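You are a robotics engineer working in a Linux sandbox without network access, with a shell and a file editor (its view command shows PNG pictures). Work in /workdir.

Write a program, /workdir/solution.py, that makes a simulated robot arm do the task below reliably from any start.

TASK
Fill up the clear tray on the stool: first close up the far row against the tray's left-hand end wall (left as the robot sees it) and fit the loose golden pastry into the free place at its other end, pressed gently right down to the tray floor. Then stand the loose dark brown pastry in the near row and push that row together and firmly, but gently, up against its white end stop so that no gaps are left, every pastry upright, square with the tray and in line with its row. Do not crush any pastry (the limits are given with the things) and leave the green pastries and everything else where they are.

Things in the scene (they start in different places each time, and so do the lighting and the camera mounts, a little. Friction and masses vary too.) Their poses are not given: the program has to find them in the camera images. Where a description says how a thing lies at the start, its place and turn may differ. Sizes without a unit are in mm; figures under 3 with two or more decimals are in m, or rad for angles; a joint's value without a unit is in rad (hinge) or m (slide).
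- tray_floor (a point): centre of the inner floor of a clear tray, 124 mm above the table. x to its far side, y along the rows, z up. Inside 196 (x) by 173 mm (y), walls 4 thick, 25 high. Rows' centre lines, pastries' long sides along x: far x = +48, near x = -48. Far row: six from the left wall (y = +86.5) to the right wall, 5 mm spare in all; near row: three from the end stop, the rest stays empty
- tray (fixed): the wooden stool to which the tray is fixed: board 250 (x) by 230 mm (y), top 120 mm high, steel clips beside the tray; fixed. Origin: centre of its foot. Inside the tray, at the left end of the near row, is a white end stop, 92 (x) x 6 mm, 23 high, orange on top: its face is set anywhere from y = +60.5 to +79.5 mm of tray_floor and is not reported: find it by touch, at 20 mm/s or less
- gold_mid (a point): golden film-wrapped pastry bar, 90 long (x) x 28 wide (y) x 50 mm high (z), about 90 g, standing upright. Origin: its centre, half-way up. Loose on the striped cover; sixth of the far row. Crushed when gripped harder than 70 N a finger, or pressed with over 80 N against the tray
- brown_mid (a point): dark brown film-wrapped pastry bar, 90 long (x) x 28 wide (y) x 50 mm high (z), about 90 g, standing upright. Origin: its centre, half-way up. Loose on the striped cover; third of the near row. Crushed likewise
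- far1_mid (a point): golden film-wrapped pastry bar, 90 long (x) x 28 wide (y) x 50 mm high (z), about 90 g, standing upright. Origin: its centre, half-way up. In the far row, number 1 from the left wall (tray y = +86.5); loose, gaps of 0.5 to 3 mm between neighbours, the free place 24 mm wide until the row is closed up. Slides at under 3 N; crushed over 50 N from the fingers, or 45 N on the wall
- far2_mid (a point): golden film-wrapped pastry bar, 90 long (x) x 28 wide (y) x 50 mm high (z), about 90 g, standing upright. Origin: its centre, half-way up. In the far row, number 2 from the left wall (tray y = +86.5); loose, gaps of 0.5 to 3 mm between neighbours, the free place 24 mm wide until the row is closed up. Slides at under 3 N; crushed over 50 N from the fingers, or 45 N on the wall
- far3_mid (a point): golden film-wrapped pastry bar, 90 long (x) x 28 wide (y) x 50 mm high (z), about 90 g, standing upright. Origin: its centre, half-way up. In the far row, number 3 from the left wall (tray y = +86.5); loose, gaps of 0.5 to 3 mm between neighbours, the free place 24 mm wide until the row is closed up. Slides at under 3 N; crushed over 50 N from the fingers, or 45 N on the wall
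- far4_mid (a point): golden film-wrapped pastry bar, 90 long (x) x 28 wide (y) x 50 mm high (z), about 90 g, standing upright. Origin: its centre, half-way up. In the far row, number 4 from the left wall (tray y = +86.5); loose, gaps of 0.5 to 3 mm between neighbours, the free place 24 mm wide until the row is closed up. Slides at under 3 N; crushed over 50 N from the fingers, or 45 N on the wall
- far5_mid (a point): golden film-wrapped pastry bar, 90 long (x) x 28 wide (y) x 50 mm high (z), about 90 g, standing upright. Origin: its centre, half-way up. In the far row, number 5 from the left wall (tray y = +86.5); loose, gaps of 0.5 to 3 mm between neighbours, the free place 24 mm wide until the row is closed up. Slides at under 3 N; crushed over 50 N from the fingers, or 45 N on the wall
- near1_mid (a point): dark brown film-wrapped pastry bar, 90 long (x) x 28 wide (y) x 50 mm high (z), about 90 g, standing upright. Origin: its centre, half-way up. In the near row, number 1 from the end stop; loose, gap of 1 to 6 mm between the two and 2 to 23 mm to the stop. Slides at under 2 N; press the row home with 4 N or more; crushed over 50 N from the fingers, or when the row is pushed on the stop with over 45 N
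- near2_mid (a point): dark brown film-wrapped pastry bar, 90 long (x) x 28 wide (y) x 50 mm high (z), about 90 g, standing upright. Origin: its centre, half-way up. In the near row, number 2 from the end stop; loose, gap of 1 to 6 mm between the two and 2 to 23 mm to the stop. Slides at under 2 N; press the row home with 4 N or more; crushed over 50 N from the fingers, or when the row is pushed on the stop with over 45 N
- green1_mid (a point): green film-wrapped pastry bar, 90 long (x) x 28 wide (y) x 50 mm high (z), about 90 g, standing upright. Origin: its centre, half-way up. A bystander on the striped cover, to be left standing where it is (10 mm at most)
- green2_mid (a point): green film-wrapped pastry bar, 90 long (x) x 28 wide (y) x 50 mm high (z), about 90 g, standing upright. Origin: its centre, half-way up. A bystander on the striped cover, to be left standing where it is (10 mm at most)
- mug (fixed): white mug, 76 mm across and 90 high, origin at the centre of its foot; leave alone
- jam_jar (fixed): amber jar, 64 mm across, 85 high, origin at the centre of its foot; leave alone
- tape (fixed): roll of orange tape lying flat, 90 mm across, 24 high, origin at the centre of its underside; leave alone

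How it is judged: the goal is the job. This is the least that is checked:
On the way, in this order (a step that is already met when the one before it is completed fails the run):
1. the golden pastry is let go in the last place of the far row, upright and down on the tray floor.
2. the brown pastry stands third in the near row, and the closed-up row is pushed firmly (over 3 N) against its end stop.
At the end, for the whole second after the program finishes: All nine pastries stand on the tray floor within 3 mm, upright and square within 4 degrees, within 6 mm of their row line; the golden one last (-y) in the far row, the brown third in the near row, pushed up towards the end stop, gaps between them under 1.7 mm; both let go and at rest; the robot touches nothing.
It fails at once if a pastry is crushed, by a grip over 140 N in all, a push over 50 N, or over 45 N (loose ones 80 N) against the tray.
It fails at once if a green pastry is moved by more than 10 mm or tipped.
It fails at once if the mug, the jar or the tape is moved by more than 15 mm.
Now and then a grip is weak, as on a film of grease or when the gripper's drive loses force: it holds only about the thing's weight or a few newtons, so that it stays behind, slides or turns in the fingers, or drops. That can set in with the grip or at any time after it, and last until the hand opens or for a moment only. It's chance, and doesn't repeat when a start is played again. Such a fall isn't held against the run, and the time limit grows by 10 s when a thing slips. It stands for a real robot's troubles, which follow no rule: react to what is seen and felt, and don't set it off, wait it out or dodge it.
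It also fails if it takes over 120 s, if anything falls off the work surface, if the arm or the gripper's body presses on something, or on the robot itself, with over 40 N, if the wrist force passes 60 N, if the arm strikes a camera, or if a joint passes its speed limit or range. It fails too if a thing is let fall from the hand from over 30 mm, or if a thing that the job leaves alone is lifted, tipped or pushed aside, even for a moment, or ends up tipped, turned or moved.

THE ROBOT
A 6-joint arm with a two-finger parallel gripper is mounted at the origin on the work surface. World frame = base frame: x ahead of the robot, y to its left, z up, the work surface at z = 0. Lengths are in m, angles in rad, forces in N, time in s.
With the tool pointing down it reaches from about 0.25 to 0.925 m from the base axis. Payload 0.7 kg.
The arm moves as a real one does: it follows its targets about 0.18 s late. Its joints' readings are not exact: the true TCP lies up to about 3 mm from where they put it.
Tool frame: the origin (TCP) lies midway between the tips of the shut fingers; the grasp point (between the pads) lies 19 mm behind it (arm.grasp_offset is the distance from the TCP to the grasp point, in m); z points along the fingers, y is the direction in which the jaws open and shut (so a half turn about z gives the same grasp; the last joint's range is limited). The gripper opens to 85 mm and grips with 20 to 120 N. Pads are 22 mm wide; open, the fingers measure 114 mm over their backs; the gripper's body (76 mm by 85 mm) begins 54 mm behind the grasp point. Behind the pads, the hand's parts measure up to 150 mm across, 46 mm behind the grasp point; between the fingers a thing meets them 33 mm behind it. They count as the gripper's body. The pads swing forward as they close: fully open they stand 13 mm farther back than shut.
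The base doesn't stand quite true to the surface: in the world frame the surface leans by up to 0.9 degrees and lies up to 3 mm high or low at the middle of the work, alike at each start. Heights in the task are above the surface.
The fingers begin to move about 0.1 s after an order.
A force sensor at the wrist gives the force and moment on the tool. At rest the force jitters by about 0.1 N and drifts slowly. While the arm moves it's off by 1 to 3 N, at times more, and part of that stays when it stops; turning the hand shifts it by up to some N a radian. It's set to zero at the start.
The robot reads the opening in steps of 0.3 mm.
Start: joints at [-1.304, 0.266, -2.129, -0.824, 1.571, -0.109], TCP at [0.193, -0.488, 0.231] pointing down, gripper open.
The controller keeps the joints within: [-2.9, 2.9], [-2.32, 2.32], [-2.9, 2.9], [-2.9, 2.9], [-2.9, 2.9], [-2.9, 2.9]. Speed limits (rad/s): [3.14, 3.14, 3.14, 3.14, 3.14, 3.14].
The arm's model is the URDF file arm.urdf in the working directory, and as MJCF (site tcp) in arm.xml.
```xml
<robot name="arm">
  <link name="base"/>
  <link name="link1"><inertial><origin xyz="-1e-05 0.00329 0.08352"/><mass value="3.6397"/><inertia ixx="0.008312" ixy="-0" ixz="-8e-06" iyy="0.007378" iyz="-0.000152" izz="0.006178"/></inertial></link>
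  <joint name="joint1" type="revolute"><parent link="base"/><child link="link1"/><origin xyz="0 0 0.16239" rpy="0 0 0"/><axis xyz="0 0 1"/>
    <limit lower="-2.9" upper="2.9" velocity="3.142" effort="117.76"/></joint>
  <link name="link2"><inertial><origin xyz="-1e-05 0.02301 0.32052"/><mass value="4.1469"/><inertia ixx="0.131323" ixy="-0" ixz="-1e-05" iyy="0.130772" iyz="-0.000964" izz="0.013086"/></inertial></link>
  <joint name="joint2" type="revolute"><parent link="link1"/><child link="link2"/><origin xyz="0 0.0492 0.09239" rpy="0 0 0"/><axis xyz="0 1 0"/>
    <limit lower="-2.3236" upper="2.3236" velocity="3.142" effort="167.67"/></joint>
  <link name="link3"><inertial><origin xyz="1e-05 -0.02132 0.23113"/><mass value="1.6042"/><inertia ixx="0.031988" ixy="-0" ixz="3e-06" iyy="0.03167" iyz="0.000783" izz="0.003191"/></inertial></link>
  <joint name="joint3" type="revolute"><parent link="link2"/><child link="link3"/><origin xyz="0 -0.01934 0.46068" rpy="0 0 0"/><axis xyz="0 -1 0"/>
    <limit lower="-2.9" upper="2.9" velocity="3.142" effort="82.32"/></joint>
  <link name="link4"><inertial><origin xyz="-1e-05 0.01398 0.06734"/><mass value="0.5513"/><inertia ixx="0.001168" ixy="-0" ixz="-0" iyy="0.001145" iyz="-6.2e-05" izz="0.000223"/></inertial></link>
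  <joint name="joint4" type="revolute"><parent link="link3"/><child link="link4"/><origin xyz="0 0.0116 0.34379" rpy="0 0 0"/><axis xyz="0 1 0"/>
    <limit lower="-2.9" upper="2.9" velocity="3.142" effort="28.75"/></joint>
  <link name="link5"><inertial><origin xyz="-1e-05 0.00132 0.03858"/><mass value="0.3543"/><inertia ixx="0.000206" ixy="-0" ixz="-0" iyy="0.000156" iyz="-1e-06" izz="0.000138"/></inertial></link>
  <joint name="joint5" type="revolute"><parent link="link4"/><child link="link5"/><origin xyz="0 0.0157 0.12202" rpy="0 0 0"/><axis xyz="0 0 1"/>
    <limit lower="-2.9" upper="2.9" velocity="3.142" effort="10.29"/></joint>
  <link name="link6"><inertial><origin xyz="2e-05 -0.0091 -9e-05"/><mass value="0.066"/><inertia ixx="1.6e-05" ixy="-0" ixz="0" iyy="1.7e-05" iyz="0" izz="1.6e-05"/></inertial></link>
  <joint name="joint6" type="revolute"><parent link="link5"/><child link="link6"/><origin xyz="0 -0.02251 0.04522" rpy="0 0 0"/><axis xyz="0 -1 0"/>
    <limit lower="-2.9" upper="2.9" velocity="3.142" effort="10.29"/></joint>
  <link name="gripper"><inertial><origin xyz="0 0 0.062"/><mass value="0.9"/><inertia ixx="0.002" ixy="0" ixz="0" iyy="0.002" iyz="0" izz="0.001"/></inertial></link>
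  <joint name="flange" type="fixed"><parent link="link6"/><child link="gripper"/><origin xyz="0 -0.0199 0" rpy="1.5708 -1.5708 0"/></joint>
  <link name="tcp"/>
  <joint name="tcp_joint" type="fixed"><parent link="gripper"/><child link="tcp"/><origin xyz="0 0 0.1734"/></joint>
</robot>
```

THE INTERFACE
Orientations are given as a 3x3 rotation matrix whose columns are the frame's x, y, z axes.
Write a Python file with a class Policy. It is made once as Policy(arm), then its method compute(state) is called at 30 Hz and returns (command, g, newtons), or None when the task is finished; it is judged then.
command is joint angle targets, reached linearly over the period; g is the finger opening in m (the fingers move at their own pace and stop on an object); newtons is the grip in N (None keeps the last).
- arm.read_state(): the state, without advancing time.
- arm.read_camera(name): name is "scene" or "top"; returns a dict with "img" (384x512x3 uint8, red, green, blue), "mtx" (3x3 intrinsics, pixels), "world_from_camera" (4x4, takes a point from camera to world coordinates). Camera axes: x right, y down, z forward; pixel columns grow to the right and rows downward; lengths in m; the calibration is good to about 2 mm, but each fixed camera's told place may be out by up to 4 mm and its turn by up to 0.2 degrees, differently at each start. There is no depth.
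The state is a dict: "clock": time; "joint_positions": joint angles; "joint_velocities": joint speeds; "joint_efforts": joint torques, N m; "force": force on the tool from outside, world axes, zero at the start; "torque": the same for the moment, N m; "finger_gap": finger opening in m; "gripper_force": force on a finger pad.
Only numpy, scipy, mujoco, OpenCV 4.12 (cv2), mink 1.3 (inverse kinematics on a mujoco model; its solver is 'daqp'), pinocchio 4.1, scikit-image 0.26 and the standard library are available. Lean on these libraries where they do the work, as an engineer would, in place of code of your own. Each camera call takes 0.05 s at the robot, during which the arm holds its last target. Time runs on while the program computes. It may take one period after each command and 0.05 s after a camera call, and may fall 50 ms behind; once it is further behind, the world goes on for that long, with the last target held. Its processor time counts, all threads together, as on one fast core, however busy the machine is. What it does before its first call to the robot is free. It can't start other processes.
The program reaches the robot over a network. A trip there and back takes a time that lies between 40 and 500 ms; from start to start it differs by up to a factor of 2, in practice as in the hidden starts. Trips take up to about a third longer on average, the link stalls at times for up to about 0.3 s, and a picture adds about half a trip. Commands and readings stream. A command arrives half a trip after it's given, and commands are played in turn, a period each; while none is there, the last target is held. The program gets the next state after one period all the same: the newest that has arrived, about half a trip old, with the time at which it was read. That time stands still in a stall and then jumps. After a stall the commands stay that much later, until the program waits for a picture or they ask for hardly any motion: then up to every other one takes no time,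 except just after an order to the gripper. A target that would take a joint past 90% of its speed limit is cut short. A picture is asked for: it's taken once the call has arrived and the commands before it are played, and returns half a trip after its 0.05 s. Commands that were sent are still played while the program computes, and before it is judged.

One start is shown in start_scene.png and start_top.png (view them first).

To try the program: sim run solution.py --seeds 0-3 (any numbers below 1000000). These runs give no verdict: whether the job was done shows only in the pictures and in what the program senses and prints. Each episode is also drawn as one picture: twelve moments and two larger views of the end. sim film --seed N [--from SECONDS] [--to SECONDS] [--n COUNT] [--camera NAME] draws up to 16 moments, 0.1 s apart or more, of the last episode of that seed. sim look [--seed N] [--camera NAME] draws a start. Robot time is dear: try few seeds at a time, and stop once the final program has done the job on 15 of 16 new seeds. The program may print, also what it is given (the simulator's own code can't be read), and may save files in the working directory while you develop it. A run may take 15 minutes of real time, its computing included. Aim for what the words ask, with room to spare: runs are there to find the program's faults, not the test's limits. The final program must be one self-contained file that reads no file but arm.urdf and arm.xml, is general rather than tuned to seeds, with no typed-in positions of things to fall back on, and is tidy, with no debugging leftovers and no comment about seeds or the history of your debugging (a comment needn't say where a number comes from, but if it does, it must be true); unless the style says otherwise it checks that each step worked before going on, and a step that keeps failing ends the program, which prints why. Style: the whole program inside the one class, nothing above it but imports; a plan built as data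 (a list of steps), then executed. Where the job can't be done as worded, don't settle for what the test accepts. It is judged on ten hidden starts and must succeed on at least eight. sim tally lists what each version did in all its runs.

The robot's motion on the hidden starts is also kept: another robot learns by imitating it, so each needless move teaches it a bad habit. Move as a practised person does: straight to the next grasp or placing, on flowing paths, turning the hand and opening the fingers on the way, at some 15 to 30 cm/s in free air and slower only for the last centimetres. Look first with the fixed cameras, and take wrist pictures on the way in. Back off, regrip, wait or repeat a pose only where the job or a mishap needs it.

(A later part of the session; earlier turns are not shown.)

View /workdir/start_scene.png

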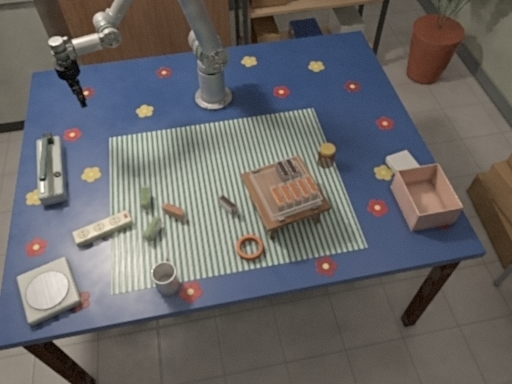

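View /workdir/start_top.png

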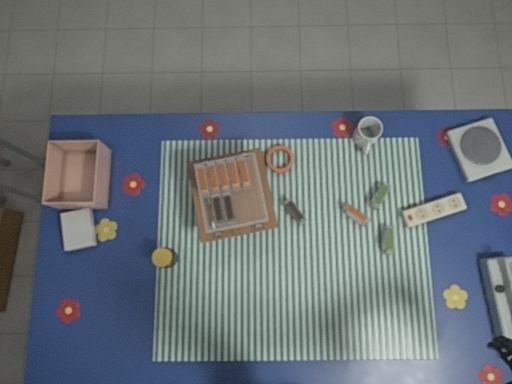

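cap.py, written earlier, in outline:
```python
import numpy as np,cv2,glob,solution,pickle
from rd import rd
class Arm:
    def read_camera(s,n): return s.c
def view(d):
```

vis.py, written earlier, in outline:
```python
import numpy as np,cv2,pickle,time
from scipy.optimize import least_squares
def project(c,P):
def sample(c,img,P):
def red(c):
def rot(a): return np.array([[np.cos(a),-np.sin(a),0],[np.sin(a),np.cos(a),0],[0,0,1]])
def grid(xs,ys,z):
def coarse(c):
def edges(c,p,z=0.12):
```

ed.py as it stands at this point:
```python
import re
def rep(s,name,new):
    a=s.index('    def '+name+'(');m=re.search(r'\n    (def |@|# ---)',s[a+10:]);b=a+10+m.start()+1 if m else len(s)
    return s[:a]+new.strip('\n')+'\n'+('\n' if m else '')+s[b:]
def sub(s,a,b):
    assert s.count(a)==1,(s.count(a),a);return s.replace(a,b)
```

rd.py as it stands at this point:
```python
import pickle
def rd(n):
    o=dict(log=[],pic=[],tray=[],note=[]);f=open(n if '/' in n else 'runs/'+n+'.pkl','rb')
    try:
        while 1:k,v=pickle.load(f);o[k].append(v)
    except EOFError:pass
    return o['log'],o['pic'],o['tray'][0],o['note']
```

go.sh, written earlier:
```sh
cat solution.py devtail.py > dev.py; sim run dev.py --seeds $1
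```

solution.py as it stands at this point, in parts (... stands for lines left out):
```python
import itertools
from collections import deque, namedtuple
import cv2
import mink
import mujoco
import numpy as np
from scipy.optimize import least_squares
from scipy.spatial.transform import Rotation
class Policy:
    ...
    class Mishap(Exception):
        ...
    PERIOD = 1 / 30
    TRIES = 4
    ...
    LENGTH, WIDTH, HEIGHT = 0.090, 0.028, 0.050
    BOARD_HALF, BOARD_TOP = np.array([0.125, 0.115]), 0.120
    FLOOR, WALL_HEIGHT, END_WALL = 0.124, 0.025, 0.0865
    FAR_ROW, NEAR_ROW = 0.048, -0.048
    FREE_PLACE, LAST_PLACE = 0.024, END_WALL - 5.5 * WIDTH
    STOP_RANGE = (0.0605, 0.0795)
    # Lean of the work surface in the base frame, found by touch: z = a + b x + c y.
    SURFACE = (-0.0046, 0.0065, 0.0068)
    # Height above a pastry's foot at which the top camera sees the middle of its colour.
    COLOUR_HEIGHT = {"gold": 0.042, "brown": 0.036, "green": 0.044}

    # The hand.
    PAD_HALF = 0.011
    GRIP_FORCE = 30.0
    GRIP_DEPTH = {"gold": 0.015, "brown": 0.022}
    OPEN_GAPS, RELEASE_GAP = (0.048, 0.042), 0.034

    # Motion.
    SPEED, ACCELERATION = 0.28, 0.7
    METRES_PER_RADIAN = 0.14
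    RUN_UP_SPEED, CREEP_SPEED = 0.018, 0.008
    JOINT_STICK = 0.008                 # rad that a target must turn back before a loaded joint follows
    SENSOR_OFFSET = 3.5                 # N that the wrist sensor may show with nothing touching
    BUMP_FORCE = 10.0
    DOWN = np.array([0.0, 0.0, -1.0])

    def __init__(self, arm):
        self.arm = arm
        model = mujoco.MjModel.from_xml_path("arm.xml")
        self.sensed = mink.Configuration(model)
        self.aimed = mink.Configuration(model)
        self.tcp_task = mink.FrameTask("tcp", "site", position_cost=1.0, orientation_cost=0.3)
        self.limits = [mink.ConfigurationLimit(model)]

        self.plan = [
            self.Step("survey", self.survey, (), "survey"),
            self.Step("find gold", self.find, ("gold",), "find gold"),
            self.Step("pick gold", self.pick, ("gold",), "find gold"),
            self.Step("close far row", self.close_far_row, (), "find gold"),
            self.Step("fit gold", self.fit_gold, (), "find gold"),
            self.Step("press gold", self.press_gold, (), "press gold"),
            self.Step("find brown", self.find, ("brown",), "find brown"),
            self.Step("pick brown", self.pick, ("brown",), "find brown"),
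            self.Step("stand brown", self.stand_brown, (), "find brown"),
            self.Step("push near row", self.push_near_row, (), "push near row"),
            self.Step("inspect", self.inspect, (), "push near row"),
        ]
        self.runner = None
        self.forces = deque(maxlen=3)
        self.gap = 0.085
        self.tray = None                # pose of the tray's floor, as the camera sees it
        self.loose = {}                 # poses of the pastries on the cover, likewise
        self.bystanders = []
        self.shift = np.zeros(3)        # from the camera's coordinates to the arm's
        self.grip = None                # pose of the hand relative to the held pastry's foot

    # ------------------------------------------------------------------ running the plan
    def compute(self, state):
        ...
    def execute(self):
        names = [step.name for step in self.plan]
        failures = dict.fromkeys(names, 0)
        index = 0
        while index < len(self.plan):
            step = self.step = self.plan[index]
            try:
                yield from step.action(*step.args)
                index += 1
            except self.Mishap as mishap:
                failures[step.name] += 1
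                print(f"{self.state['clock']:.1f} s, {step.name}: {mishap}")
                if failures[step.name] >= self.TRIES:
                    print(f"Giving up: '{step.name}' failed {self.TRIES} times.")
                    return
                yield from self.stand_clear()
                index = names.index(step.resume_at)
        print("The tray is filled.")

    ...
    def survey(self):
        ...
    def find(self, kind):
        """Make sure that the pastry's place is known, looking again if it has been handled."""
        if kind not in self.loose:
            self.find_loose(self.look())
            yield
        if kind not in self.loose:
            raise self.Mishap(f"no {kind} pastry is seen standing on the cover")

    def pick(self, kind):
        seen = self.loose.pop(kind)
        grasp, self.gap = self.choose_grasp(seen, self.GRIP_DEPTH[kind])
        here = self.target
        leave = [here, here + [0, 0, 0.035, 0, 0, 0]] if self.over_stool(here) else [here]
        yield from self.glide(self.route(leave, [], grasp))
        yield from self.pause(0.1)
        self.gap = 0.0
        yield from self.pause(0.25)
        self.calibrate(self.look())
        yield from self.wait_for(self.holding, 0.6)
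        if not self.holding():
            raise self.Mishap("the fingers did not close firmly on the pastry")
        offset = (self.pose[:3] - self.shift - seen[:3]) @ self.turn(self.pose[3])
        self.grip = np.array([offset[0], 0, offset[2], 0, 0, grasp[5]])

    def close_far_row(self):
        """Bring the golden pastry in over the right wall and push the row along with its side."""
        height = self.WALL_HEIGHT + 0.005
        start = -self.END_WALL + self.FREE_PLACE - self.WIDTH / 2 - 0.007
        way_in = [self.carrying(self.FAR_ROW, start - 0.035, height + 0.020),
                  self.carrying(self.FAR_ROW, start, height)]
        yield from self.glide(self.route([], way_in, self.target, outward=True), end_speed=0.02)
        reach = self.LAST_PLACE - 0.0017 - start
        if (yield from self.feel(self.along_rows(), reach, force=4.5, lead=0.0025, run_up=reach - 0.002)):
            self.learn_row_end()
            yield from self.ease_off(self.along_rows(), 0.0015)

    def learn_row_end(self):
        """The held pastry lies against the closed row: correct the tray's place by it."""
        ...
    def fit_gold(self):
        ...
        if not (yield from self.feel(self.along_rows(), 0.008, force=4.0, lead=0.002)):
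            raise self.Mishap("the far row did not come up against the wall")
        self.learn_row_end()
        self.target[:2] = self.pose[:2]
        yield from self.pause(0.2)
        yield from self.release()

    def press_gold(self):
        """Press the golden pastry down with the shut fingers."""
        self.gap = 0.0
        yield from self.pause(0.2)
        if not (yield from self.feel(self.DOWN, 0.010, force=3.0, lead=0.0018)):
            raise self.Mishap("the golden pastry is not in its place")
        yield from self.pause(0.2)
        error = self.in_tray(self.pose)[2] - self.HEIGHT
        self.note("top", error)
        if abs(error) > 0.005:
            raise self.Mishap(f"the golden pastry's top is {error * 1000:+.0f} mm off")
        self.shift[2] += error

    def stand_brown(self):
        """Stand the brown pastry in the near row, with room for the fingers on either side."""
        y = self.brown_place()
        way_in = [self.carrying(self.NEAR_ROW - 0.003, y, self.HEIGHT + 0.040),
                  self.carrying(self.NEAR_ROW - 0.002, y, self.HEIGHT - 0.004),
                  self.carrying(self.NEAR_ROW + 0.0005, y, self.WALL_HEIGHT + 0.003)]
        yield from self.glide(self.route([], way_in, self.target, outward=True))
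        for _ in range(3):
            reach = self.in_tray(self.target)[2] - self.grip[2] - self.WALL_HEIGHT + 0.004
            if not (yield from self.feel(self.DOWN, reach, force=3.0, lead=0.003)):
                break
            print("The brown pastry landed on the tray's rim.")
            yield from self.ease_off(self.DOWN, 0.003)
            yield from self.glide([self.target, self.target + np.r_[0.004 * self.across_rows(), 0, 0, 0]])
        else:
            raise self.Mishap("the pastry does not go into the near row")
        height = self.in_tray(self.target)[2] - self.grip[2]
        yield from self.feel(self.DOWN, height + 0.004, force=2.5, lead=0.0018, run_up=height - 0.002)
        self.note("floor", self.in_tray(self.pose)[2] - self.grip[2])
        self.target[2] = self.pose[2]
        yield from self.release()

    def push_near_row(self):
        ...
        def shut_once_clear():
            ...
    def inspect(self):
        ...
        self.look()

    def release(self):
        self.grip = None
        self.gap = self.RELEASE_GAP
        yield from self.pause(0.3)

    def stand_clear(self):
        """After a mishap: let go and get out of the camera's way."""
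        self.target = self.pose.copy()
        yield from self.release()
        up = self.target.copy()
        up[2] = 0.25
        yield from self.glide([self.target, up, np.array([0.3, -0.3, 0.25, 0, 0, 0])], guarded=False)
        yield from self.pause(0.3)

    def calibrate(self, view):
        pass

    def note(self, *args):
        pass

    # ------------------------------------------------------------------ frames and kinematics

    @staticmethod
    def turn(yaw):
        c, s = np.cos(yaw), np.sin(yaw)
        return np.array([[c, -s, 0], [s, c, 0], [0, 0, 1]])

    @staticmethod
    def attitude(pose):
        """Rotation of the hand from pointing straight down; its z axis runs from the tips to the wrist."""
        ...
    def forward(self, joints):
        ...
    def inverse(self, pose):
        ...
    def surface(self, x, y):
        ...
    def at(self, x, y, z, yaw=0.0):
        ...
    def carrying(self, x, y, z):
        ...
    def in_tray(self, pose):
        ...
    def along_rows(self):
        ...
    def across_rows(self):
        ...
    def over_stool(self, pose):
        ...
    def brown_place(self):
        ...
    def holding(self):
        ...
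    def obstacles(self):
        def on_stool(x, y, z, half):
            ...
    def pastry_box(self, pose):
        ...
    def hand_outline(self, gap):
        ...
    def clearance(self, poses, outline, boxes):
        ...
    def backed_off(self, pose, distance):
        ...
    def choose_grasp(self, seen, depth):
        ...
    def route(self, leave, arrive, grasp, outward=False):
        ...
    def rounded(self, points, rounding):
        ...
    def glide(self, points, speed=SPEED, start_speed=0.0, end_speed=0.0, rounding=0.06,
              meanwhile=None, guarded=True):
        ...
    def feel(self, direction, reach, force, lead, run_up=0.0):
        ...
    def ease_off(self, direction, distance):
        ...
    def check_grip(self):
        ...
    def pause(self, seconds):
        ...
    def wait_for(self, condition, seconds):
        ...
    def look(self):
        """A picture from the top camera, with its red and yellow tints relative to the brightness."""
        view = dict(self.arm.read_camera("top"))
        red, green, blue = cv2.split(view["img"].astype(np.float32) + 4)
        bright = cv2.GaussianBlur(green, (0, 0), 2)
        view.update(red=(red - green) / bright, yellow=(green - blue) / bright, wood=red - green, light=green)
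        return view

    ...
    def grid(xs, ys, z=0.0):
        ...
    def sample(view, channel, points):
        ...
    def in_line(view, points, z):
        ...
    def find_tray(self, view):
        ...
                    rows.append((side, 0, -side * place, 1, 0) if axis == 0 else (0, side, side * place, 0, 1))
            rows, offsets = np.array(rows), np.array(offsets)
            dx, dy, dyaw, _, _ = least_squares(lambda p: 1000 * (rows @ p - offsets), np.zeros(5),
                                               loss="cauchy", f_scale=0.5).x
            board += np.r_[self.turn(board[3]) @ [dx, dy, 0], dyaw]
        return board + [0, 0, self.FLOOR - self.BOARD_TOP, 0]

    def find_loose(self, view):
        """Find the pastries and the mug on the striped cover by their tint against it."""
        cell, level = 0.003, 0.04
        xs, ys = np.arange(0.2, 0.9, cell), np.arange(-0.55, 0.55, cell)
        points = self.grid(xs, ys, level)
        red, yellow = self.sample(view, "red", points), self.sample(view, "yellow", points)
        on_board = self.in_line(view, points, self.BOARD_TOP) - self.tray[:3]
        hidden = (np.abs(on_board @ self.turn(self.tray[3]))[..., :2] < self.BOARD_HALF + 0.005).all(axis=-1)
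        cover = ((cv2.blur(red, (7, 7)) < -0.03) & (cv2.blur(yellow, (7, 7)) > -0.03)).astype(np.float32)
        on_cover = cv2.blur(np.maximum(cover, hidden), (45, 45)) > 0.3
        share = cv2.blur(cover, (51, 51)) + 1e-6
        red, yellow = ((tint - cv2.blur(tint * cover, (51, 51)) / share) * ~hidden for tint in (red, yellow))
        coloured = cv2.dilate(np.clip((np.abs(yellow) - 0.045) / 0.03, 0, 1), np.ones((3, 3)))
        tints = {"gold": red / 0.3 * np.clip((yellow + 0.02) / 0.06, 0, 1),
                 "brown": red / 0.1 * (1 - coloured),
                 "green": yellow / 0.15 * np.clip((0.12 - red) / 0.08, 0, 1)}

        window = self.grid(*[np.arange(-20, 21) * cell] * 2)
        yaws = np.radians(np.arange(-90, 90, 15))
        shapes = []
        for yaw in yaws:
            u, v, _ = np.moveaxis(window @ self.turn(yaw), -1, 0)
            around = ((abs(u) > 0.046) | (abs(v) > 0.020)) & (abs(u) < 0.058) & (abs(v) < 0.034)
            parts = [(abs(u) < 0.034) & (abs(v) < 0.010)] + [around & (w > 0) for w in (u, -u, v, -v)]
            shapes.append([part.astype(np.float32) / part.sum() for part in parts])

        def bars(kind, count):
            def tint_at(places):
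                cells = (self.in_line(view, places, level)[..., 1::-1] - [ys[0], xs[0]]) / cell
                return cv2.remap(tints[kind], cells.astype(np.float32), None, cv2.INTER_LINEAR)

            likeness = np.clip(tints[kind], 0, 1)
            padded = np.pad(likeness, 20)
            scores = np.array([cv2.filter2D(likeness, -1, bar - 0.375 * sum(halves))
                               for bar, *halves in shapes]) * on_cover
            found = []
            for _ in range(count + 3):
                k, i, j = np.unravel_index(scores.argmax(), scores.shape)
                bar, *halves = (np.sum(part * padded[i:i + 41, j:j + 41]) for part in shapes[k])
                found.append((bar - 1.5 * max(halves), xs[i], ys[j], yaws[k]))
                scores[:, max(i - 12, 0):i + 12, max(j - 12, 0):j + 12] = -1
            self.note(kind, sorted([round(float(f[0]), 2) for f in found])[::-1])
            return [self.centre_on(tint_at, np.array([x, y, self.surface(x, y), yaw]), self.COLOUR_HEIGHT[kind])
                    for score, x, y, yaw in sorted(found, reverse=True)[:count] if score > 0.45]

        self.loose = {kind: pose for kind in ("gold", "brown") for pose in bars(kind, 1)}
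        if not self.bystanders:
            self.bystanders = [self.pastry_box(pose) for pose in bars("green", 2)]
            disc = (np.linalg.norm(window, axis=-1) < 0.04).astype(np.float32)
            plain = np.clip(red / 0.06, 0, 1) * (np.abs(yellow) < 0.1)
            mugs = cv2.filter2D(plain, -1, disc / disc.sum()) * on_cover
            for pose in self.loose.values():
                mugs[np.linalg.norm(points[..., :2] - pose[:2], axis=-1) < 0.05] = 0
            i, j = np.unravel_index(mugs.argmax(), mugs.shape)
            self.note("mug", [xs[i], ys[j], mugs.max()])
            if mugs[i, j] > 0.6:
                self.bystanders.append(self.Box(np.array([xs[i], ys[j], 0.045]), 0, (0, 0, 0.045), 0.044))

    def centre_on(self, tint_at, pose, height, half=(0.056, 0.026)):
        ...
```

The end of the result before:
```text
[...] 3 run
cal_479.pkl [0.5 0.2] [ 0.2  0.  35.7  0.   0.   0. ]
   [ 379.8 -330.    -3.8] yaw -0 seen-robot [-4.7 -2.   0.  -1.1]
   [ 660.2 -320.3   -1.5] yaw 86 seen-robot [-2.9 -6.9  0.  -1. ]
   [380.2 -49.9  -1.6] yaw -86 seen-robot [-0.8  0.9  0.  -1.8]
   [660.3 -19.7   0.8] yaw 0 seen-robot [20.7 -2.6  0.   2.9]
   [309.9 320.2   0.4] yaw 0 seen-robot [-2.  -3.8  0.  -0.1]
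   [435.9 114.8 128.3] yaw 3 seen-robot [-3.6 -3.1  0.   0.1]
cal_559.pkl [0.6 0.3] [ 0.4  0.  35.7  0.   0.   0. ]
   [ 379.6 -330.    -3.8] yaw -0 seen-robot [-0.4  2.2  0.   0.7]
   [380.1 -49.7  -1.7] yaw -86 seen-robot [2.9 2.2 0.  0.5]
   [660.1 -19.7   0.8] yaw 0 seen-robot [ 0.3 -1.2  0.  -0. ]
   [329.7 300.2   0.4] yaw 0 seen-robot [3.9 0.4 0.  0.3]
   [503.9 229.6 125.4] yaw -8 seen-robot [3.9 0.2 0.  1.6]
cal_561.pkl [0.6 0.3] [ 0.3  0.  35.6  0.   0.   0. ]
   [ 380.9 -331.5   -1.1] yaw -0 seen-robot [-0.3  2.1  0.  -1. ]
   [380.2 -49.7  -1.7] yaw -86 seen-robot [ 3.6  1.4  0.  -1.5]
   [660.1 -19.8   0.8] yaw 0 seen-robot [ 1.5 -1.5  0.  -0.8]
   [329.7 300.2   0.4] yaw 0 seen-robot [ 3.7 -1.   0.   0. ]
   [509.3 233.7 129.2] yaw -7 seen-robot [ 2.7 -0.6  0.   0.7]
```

```bash
cd /workdir; cat > t3.py <<'E'
from cap import *
from vis import project
S=[]
L,P,T,_=pickle.load(open('old1.pkl','rb'));S+=P[1:]
for f in sorted(glob.glob('runs/*.pkl')):
    S+=[d for d in rd(f)[1] if d['tag'].startswith(('pick','insp'))]
ims=[]
for d in S:
    p,v=view(d);pose=p.forward(d['q']);c=project(d,pose[:3]+[0,0,.235]);Z=9
    M=np.array([[Z,0,225-Z*c[0]],[0,Z,225-Z*c[1]]]);im=cv2.warpAffine(v['img'],M,(450,450),flags=cv2.INTER_CUBIC)
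    for H,R,col in((.265,.021,(255,0,0)),(.20,.025,(0,255,0)),(.15,.0375,(0,255,255))):
        th=np.arange(0,6.28,.2);q=project(d,pose[:3]+np.c_[R*np.cos(th),R*np.sin(th),H+0*th])@M[:,:2].T+M[:,2]
        for x in q: cv2.circle(im,tuple(x.round().astype(int)),1,col,-1)
    ims.append(im)
ims+=[ims[0]*0]*(-len(ims)%4)
cv2.imwrite('z1.png',np.vstack([np.hstack(ims[j:j+4]) for j in range(0,len(ims),4)])[...,::-1])
E
python t3.py
```

View /workdir/z1.png

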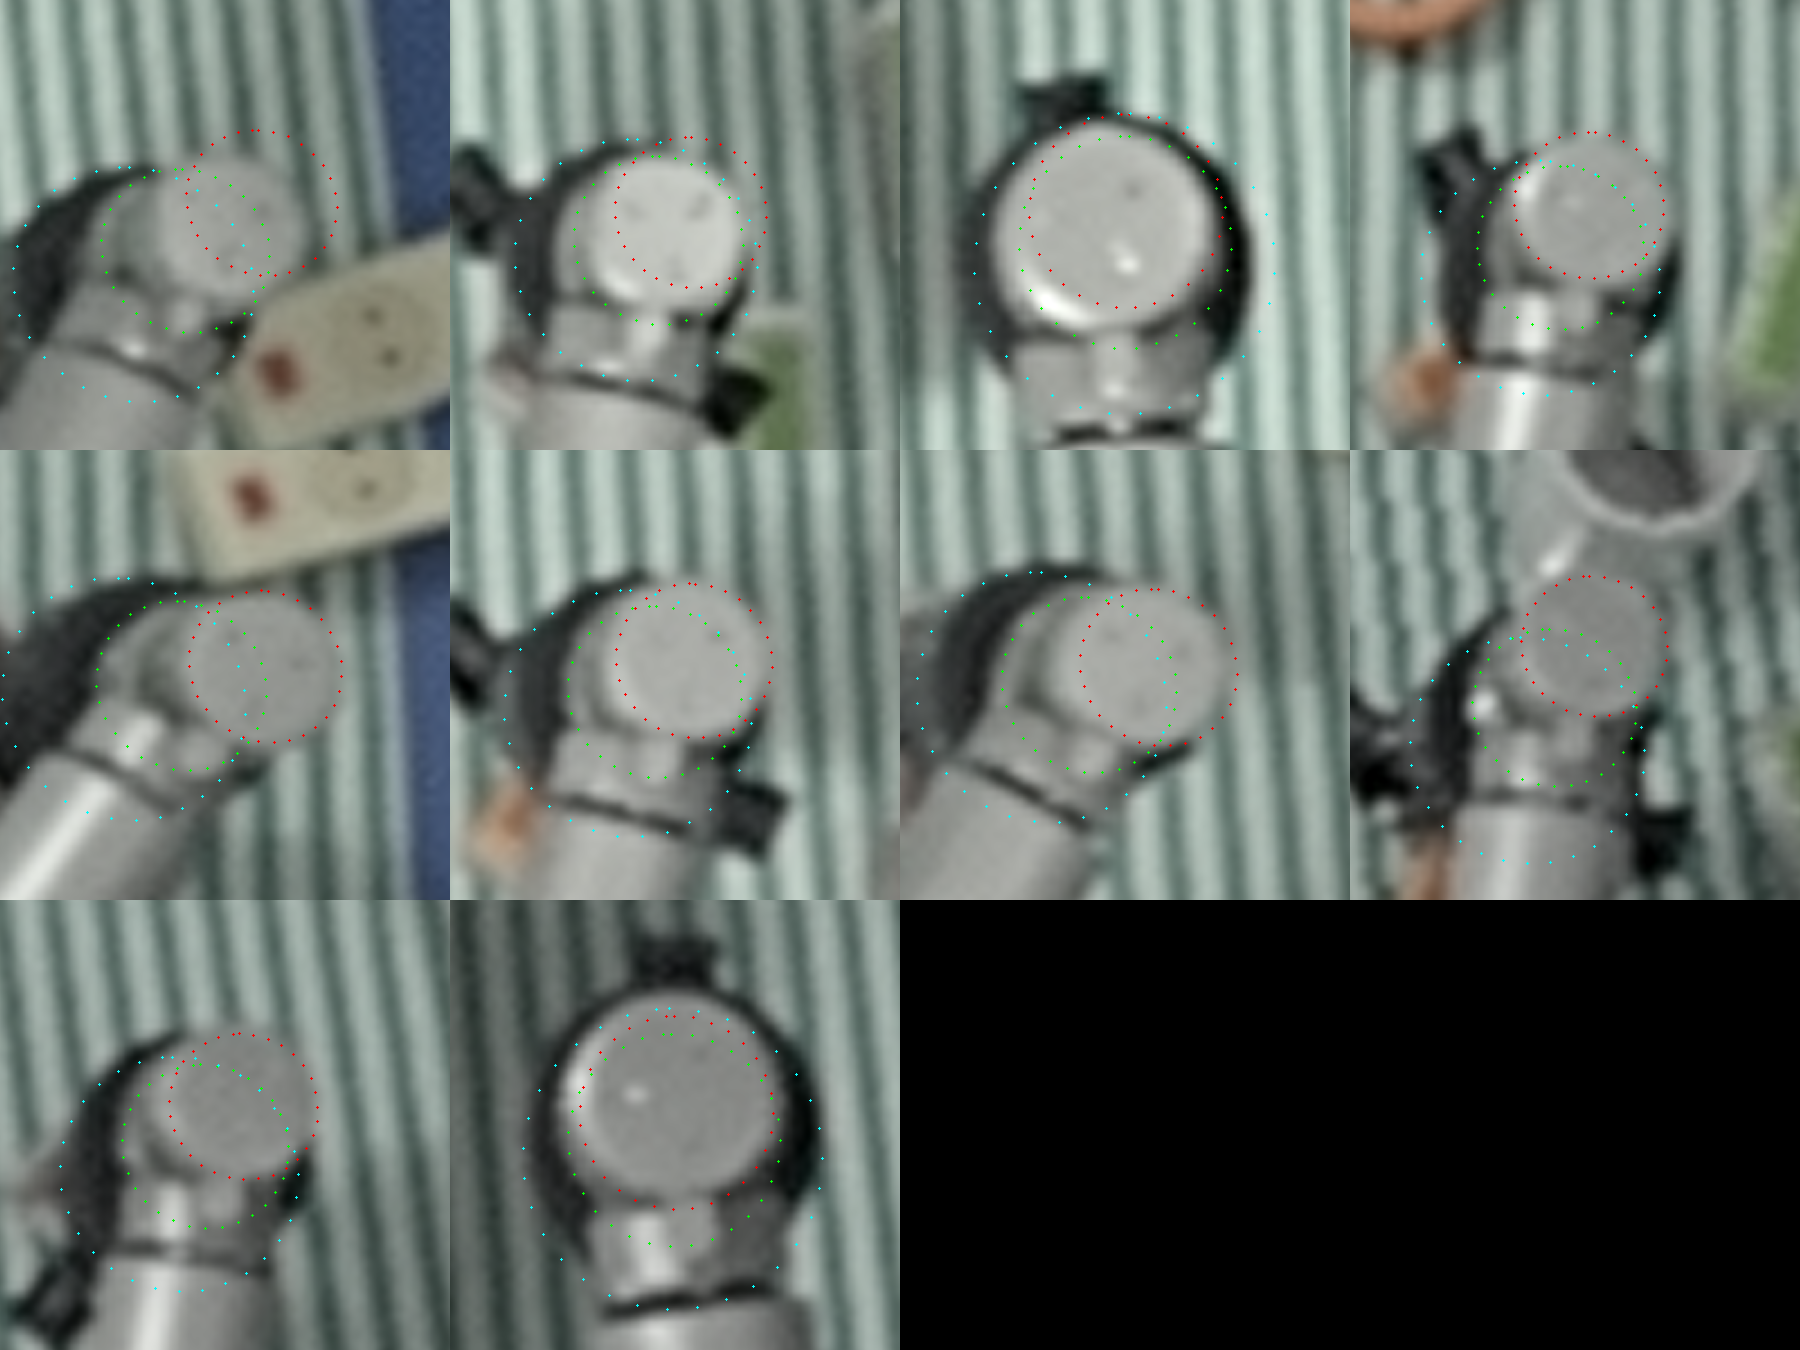

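```bash
cd /workdir; mkdir -p runs1; cp runs/*.pkl runs1/; cat > t4.py <<'E'
from cap import *
from scipy.optimize import minimize
S=[]
truth={'559':(5.3,.2,.5,.23),'561':(4.8,-.6,.51,.234),'479':(-1,-3.1,.436,.115),'501':(np.nan,4.7,.55,.22)}
L,P,T,_=pickle.load(open('old1.pkl','rb'));S+=[(d,'501') for d in P[1:]]
for f in sorted(glob.glob('runs1/*.pkl')):
    S+=[(d,f[6:9]) for d in rd(f)[1] if d['tag'].startswith(('pick','insp'))]
D=[]
for d,k in S:
    p,v=view(d);pose=p.forward(d['q']);t=truth[k];x,y=pose[:2]
    v['l']=np.sqrt(v['light'])
    D.append((v,pose,d['q'],np.array([t[0]+5.8*(y-t[3]),t[1]-6*(x-t[2])-3.5*(y-t[3])])))
off=np.arange(-.012,.0121,.001);O=p.grid(off,off).reshape(-1,1,3)
def maps(v,pose,q,a,which=(0,1,2)):
    Rc,Hc,Rh,Hh,Ds,Rs=np.array(a)*1e-3
    F=p.turn(q[0]);out=[]
    def s(X): return p.sample(v,'l',pose[:3]+X@F.T+O)
    th=np.radians(np.arange(-150,151,6));n=np.c_[np.cos(th),np.sin(th),0*th];z=np.array([0,0,1.])
    if 0 in which: out.append(np.sqrt(abs(s(n*(Rc-.002)+z*Hc)-s(n*(Rc+.002)+z*Hc))).mean(1))
    n=n[abs(th)<2.1]
    if 1 in which: out.append(np.clip(s(n*(Rh-.002)+z*Hh)-s(n*(Rh+.002)+z*Hh),0,None).mean(1))
    th=np.radians(np.arange(-60,61,6));X=np.c_[-Ds+0*th,Rs*np.sin(th),.2158+Rs*np.cos(th)];dx=np.array([.0035,0,0])
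    if 2 in which: out.append((np.minimum(s(X+dx),s(X-dx))-s(X)).mean(1))
    return np.array(out)
if __name__=='__main__':
  a=[22,255,26.5,200,47,24]
  import itertools
  for w,idx,ra,rb in((0,(0,1),np.arange(19,26.),np.arange(235,276,5.)),(1,(2,3),np.arange(23,30.),np.arange(185,246,5.))):
    res=[]
    for x,y in itertools.product(ra,rb):
        b=list(a);b[idx[0]]=x;b[idx[1]]=y;E=[];sc=0
        for v,pose,q,t in D:
            m=maps(v,pose,q,b,(w,))[0];E.append(O[m.argmax(),0,:2]*1e3-t);sc+=m.max()
        res.append((sc/len(D),x,y,*np.nanmean(E,0),*np.nanstd(E,0)))
    res=np.array(res);np.set_printoptions(precision=2);print(res[np.argsort(-res[:,0])[:5]]);print(res[np.argsort(res[:,5]**2+res[:,6]**2)[:5]])
  for v,pose,q,t in D:
    m=maps(v,pose,q,a,(2,))[0];print(m.max(),O[m.argmax(),0]@p.turn(q[0])*1e3,np.r_[t,0]@p.turn(q[0]))
E
python t4.py
```

```text
[[  1.31  25.   265.    -4.88   3.86   4.56   3.9 ]
 [  1.31  25.   255.    -4.74   3.36   5.65   5.13]
 [  1.31  25.   260.    -5.17   4.16   5.65   4.7 ]
 [  1.3   25.   270.    -5.88   4.66   4.23   3.82]
 [  1.3   23.   265.    -1.45   3.06   1.58   1.82]]
[[  1.26  22.   255.     0.4    0.26   1.68   0.65]
 [  1.3   23.   255.    -0.03   0.76   1.71   0.83]
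 [  1.3   23.   260.    -0.74   1.96   1.63   1.21]
 [  1.27  22.   260.    -0.45   1.36   1.86   1.02]
 [  1.25  22.   250.     0.97  -0.54   1.99   0.82]]
[[  2.31  26.   225.    -2.31   3.46   2.3    3.15]
 [  2.3   26.   230.    -3.03   4.06   2.79   3.39]
 [  2.3   26.   220.    -1.31   2.66   2.46   2.8 ]
 [  2.3   26.   235.    -4.03   4.86   2.9    3.97]
 [  2.29  26.   240.    -4.6    4.96   3.01   4.61]]
[[  2.06  28.   210.    -1.03   0.36   1.51   1.1 ]
 [  2.13  28.   200.     0.4   -1.24   1.65   1.02]
 [  2.27  27.   200.     0.83  -0.94   1.62   1.17]
 [  1.78  29.   205.    -1.17  -1.34   1.76   1.13]
 [  2.16  28.   195.     1.26  -2.14   1.77   1.22]]
0.8662168 [-3.6   0.17  0.  ] [nan nan nan]
1.7897377 [-2.02  3.6   0.  ] [nan nan nan]
1.9160205 [1.29 9.97 0.  ] [nan nan nan]
1.0214193 [ 4.11 -0.26  0.  ] [-1.3  -3.76  0.  ]
0.80700356 [4.4  0.78 0.  ] [-1.51 -3.61  0.  ]
1.7679149 [5.07 0.55 0.  ] [2.83 2.22 0.  ]
1.5228132 [3.96 4.93 0.  ] [1.11 3.17 0.  ]
0.8007075 [ 7.55 -0.98  0.  ] [2.67 0.56 0.  ]
0.94038826 [7.4  3.21 0.  ] [2.65 1.14 0.  ]
2.7085483 [8.19 3.6  0.  ] [3.91 0.05 0.  ]
```

```bash
cd /workdir; cat > t5.py <<'E'
from t4 import *
np.set_printoptions(precision=1)
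for a,w in(([22.5,255,27,205,43,24],(0,1)),([22.5,255,27,205,43,24],(0,1,2))):
  E=[]
  for v,pose,q,t in D:
    m=maps(v,pose,q,a,w);m[1]*=.5;m[2:]*=.5;m=m.sum(0);o=O[m.argmax(),0,:2]*1e3;print(pose[:3]*1e3,'%.2f'%m.max(),o,t,o-t);E.append(o-t)
  print(np.nanmean(E,0),np.nanstd(E,0))
E
python t5.py
```

```text
[ 577.7 -280.9   33. ] 1.45 [-6.  7.] [nan 6.3] [nan 0.7]
[492.5 -74.7  27.3] 2.54 [-5.  6.] [nan 6.1] [ nan -0.1]
[462.   70.5 235.1] 3.96 [-1.  5.] [nan 5.8] [ nan -0.8]
[593.5 -50.3  34.6] 2.09 [ 0. -3.] [-2.  -3.5] [2.  0.5]
[ 491.2 -293.    25.3] 1.72 [-1. -2.] [-3.4 -2. ] [2.4 0. ]
[ 516.1 -102.9   33.7] 2.17 [1. 1.] [3.4 1.3] [-2.4 -0.3]
[ 456.3 -226.4   25.5] 1.99 [1. 2.] [2.7 2.1] [-1.7 -0.1]
[ 650.5 -124.7   34.4] 1.87 [2. 1.] [ 2.7 -0.2] [-0.7  1.2]
[ 546.5 -100.5   26.8] 2.01 [3. 0.] [2.9 0.4] [ 0.1 -0.4]
[459.9  80.2 234.8] 3.83 [6. 0.] [3.9 0.2] [ 2.1 -0.2]
[0.3 0.1] [1.8 0.5]
[ 577.7 -280.9   33. ] 1.82 [-5.  7.] [nan 6.3] [nan 0.7]
[492.5 -74.7  27.3] 3.36 [-5.  5.] [nan 6.1] [ nan -1.1]
[462.   70.5 235.1] 4.56 [-3.  4.] [nan 5.8] [ nan -1.8]
[593.5 -50.3  34.6] 2.58 [ 0. -3.] [-2.  -3.5] [2.  0.5]
[ 491.2 -293.    25.3] 2.08 [-1. -2.] [-3.4 -2. ] [2.4 0. ]
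[ 516.1 -102.9   33.7] 2.96 [2. 1.] [3.4 1.3] [-1.4 -0.3]
[ 456.3 -226.4   25.5] 2.63 [1. 2.] [2.7 2.1] [-1.7 -0.1]
[ 650.5 -124.7   34.4] 2.19 [3. 0.] [ 2.7 -0.2] [0.3 0.2]
[ 546.5 -100.5   26.8] 2.42 [3. 0.] [2.9 0.4] [ 0.1 -0.4]
[459.9  80.2 234.8] 4.67 [5. 0.] [3.9 0.2] [ 1.1 -0.2]
[ 0.4 -0.2] [1.4 0.7]
```

```bash
cd /workdir; python - <<'E'
from ed import *
s=open('solution.py').read()
s=sub(s,'''    # Height above a pastry's foot''','''    # Fixed part of the top camera's error against the arm, found by looking at a pastry
    # set down at known places: a turn about the vertical, and a shift.
    CAMERA_TURN, CAMERA_SHIFT = np.radians(0.33), (-0.001, 0.0, 0.004)
    # Height above a pastry's foot''')
s=sub(s,'''        red, green, blue = cv2.split''','''        camera = view["world_from_camera"] = view["world_from_camera"].copy()
        camera[:3, :3] = self.turn(self.CAMERA_TURN) @ camera[:3, :3]
        camera[:3, 3] += self.CAMERA_SHIFT
        red, green, blue = cv2.split''')
s=sub(s,'light=green)','light=np.sqrt(green))')
s=rep(s,'calibrate','')
s=s.replace('\n\n\n    def note','\n\n    def note')
s=sub(s,'''    def find_loose(self''','''    def find_shift(self, view):
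        """Measure the camera's offset at this start from where it sees the resting wrist."""
        joints = self.arm.read_state()["joint_positions"]
        pose = self.forward(joints)
        ahead = self.sensed.get_transform_frame_to_world("link5", "body").rotation().as_matrix()[:, 2]
        up = self.attitude(pose)[:, 2]
        wrist = np.array([ahead, np.cross(up, ahead), up])
        offsets = self.grid(*[np.arange(-0.011, 0.0111, 0.0005)] * 2).reshape(-1, 1, 3)

        def light(x, y, z):
            return self.sample(view, "light", pose[:3] + np.stack(np.broadcast_arrays(x, y, z), -1) @ wrist + offsets)

        def edge(radius, height, degrees):
            angle = np.radians(np.arange(-degrees, degrees + 1, 6))
            inner, outer = (light(r * np.cos(angle), r * np.sin(angle), height) for r in (radius - 0.002, radius + 0.002))
            return inner - outer

        angle = np.radians(np.arange(-60, 61, 6))
        before, seam, after = (light(-0.043 + step, 0.024 * np.sin(angle), 0.2158 + 0.024 * np.cos(angle))
                               for step in (-0.0035, 0, 0.0035))
        end_cap = np.sqrt(np.abs(edge(0.0225, 0.255, 150))).mean(axis=1)
        housing = np.maximum(edge(0.027, 0.205, 120), 0).mean(axis=1)
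        dark_seam = (np.minimum(before, after) - seam).mean(axis=1)
        score = end_cap + 0.5 * (housing + dark_seam)
        self.note("_cap", [*-offsets[score.argmax(), 0, :2], score.max() / 1e3])
        return -offsets[score.argmax(), 0] if score.max() > 1.3 else np.zeros(3)

    def find_loose(self''')
s=sub(s,"        self.shift = np.zeros(3)        # from the camera's coordinates to the arm's\n","        self.shift = np.zeros(3)        # from the camera's coordinates to the arm's\n        self.calibrated = False\n        self.picked_at = None\n")
s=rep(s,'pick','''
    def pick(self, kind):
        """Grip the pastry across its top."""
        seen = self.loose.pop(kind)
        grasp, gap = self.choose_grasp(seen, self.GRIP_DEPTH[kind])
        here = self.target
        on_stool = self.over_stool(here)

        def open_once_clear():
            if not on_stool or np.linalg.norm(self.target[:3] - here[:3]) > 0.02:
                self.gap = gap

        leave = [here, here + [0, 0, 0.035, 0, 0, 0]] if on_stool else [here]
        yield from self.glide(self.route(leave, grasp, gap), meanwhile=open_once_clear)
        yield from self.pause(0.1)
        self.gap = 0.0
        yield from self.pause(0.25)
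        if not self.calibrated:
            self.shift, self.calibrated = self.find_shift(self.look()), True
        yield from self.wait_for(self.holding, 1.0)
        if not self.holding():
            raise self.Mishap("the fingers did not close firmly on the pastry")
        offset = (self.pose[:3] - self.shift - seen[:3]) @ self.turn(grasp[3])
        self.grip, self.picked_at = np.array([offset[0], 0, offset[2], 0, 0, grasp[5]]), grasp
''')
s=rep(s,'route','''
    def route(self, waypoints, grasp, gap):
        """The waypoints, carried on to a grasp on the cover along the lowest path that is clear."""
        outline, boxes = self.hand_outline(gap), self.obstacles()
        best, best_room = None, -np.inf
        for rise in (0.10, 0.13, 0.16, 0.19, 0.22):
            points = waypoints + [self.backed_off(grasp, rise), grasp]
            path = self.rounded(points, 0.06)[0][::6]
            away = np.min([np.linalg.norm(path[:, :3] - end[:3], axis=1) for end in (points[0], grasp)], axis=0)
            room = self.clearance(path[away > 0.06], outline, boxes).min()
            if room > best_room + 0.002:
                best, best_room = points, room
            if best_room > 0.015:
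                break
        return best
''')
s=sub(s,'self.route([], way_in, self.target, outward=True), end_speed=0.02)','self.route(way_in[::-1], self.target, self.WIDTH)[::-1], end_speed=0.02)')
s=sub(s,'self.route([], way_in, self.target, outward=True))','self.route(way_in[::-1], self.target, self.WIDTH)[::-1])')
s=sub(s,'''self.NEAR_ROW - 0.003, y, self.HEIGHT + 0.040),
                  self.carrying(self.NEAR_ROW - 0.002, y, self.HEIGHT - 0.004),
                  self.carrying(self.NEAR_ROW + 0.0005,''','''self.NEAR_ROW - 0.005, y, self.HEIGHT + 0.040),
                  self.carrying(self.NEAR_ROW - 0.005, y, self.HEIGHT - 0.008),
                  self.carrying(self.NEAR_ROW,''')
s=rep(s,'press_gold','''
    def press_gold(self):
        """Press the golden pastry down with the shut fingers, and check its height by them."""
        for _ in range(3):
            self.gap = 0.0
            if abs(self.target[5]) > 0.01:
                yield from self.glide([self.target, self.at(self.FAR_ROW, self.LAST_PLACE, self.HEIGHT + 0.004)])
            else:
                yield from self.pause(0.2)
            if not (yield from self.feel(self.DOWN, 0.010, force=3.0, lead=0.0018)):
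                raise self.Mishap("the golden pastry is not in its place")
            if self.state["finger_gap"] < self.WIDTH / 2:
                break
            print("The golden pastry had not slid down.")
            yield from self.ease_off(self.DOWN, 0.003)
            yield from self.release()
        else:
            raise self.Mishap("the golden pastry is stuck")
        yield from self.pause(0.15)
        error = self.in_tray(self.pose)[2] - self.HEIGHT
        self.note("top", error)
        if abs(error) > 0.003:
            raise self.Mishap(f"the golden pastry's top is {error * 1000:+.0f} mm off")
''')
s=sub(s,'self.press_gold, (), "press gold")','self.press_gold, (), "find gold")')
s=rep(s,'stand_clear','''
    def stand_clear(self):
        """After a mishap: put back what is still held, and get out of the camera's way."""
        self.target = self.pose.copy()
        if self.grip is not None and self.state["finger_gap"] > self.WIDTH - 0.008:
            above = self.picked_at + [0, 0, 0.020, 0, 0, 0]
            yield from self.glide([self.target, self.aloft(self.target), self.aloft(above), above], guarded=False)
            yield from self.feel(self.DOWN, 0.021, force=6.0, lead=0.004)
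            self.target = self.pose.copy()
        if self.gap < self.RELEASE_GAP:
            yield from self.release()
        bearing = np.arctan2(self.target[1], self.target[0])
        lookout = self.aloft(np.array([0.29 * np.cos(bearing), 0.29 * np.sin(bearing), 0, self.target[3], 0, 0]))
        yield from self.glide([self.target, self.aloft(self.target), lookout], rounding=0.04, guarded=False)
        yield from self.pause(0.2)

    def aloft(self, pose):
        """The pose drawn back along the fingers to a height from which every way is free."""
        return self.backed_off(pose, max(self.SAFE_HEIGHT - pose[2], 0) / self.attitude(pose)[2, 2])
''')
s=sub(s,"    BUMP_FORCE = 10.0\n","    BUMP_FORCE = 10.0\n    SAFE_HEIGHT = 0.24\n")
open('solution.py','w').write(s)
E
cat > ev.py <<'E'
import sys,os
from cap import *
from rd import rd
def centre(pr,ax):
    lo=max(pr[:len(pr)//2].min(),pr[len(pr)//2:].min());hi=np.percentile(pr,80);w=np.clip(((pr-lo)/(hi-lo)-.3)/.4,0,1);return (w*ax).sum()/w.sum()
def peaks(pr,ax,n):
    from scipy.signal import find_peaks
    i,pp=find_peaks(pr,distance=40,prominence=0);i=np.sort(i[np.argsort(-pp['prominences'])[:n]])[::-1];o=[]
    for k in i:
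        sl=slice(max(k-24,0),k+25);w=np.clip(pr[sl]-(pr[k]+max(pr[sl][:24].min(),pr[sl][25:].min()))/2,0,None);o.append((w*ax[sl]).sum()/w.sum())
    return np.array(o)
fs=sorted(glob.glob('runs/*.pkl'),key=os.path.getmtime)[-int(sys.argv[1]):];ims=[]
for f in fs:
    L,P,T,N=rd(f);d=P[-1];p,v=view(d);v['world_from_camera']=d['world_from_camera']
    S=lambda ch,xs,ys,z:p.sample(v,ch,p.grid(xs,ys,z)@p.turn(T[3]).T+T[:3])
    ys=np.arange(-.09,.09,.0005);xs=np.arange(-.046,.0461,.0005)
    gy=peaks(S('red',.048+xs[50:-50],ys,.046).mean(0),ys,6);gx=[centre(S('red',.048+xs,y+np.arange(-.005,.0051,.001),.044).mean(1),xs) for y in gy]
    by=peaks(-S('light',-.048+xs[50:-50],ys[110:],.05).mean(0),ys[110:],3);bx=[centre(-S('light',-.048+xs,y+np.arange(-.005,.0051,.001),.048).mean(1),xs) for y in by]
    print(f[5:-4],'t %.0f'%L[-1]['clock'],'gold x',np.array(gx)*1e3,'pitch',-np.diff(gy)*1e3,'| brown x',np.array(bx)*1e3,'pitch',-np.diff(by)*1e3)
    from vis import project
    G=p.grid(np.arange(.125,-.125,-.0006),np.arange(.12,-.12,-.0006),.048)@p.turn(T[3]).T+T[:3];im=cv2.remap(v['img'],project(v,G).astype('f4'),None,cv2.INTER_CUBIC)
    cv2.putText(im,f[5:-4],(5,410),0,.6,(255,255,0),2);ims.append(im)
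ims+=[ims[0]*0]*(-len(ims)%4)
cv2.imwrite('z1.png',np.vstack([np.hstack(ims[j:j+4]) for j in range(0,len(ims),4)])[...,::-1])
E
sh go.sh 0-3; python ev.py 4
```

View /workdir/z1.png

```text
seed 0: ran (36.3 s, 0.25 s of it while the program computed)
  peaks (forces smoothed over 0.04 s; joint_speed as a share of its limit): {'wrist_N': 18.5, 'joint_speed': 0.63}
  printed:
      log 558_265
      note 3.9 _cap [-2.   -1.    3.03] [-1.  -0.1 -0.2]
      note 10.7 row -0.71 [-2.  -4.7  0.3]
      note 13.0 top -0.04 [-3.9 -2.1  6.4]
      note 23.6 floor -0.1 [-2.5 -0.9  2.8]
      note 32.4 stop 17.77 [ -6.8 -16.4   8.9]
    The tray is filled.
seed 1: ran (33.9 s, 0.21 s of it while the program computed)
  peaks (forces smoothed over 0.04 s; joint_speed as a share of its limit): {'wrist_N': 14.99, 'joint_speed': 0.63}
  printed:
      log 499_287
      note 3.9 _cap [ 3.5  -5.5   1.91] [-0.   2.4 -0.4]
      note 11.0 row -1.26 [ 1.7 -3.   0.3]
      note 12.8 top 0.3 [-1.2  0.6  5.2]
      note 22.2 floor 0.12 [-0.3  1.3  1.9]
      note 30.1 stop 16.88 [ -0.6 -11.9   4.1]
    The tray is filled.
seed 2: ran (35.68 s, 0.28 s of it while the program computed)
  peaks (forces smoothed over 0.04 s; joint_speed as a share of its limit): {'wrist_N': 19.63, 'joint_speed': 0.63}
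  printed:
      log 560_269
      note 4.2 _cap [-5.5  -1.    2.37] [-0.1  0.3  0. ]
      note 11.4 row 0.46 [-0.3 -3.9 -0.5]
      note 13.8 top 0.02 [-2.  -1.4  5.2]
      note 23.5 floor 0.01 [-0.9 -0.   2.4]
      note 31.9 stop 17.32 [ -6.7 -15.    9.3]
    The tray is filled.
seed 3: ran (33.63 s, 0.21 s of it while the program computed)
  peaks (forces smoothed over 0.04 s; joint_speed as a share of its limit): {'wrist_N': 17.31, 'joint_speed': 0.64}
  printed:
      log 478_159
      note 4.2 _cap [-0.5   2.5   2.72] [ 0.1 -0.1 -0.3]
      note 11.2 row 0.25 [ 0.3 -4.5 -0.8]
      note 13.2 top 0.04 [-1.6  0.4  4.4]
      note 23.7 floor -0.25 [-0.8  0.1  1.9]
      note 29.8 stop 3.42 [ -2.1 -15.7   6. ]
    The tray is filled.
seed 0 drawn, picture: /workdir/pics/film_31_0.png
seed 1 drawn, picture: /workdir/pics/film_31_1.png
seed 2 drawn, picture: /workdir/pics/film_31_2.png
seed 3 drawn, picture: /workdir/pics/film_31_3.png
4 run
499_287 t 32 gold x [-1.  -0.5 -1.2 -2.2  0.2 -2.2] pitch [28.  28.3 28.1 28.1 28.4] | brown x [ 3.  -0.3  3.6] pitch [27.5 28.5]
478_159 t 32 gold x [-1.1  1.6  0.6 -0.1 -1.8 -4.1] pitch [27.8 28.3 28.2 28.2 28.3] | brown x [-0.4 -1.7  0.6] pitch [27.6 28.9]
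558_265 t 34 gold x [ 1.2 -0.5  1.   0.6 -2.1 -1.7] pitch [28.6 28.1 28.5 28.4 28.3] | brown x [2.3 1.6 4.7] pitch [29.  28.2]
560_269 t 34 gold x [ 0.5 -0.8  0.   2.   0.  -1.4] pitch [28.  28.3 28.1 28.9 27.8] | brown x [-2.  -1.9 -0.2] pitch [27.5 27.5]
```

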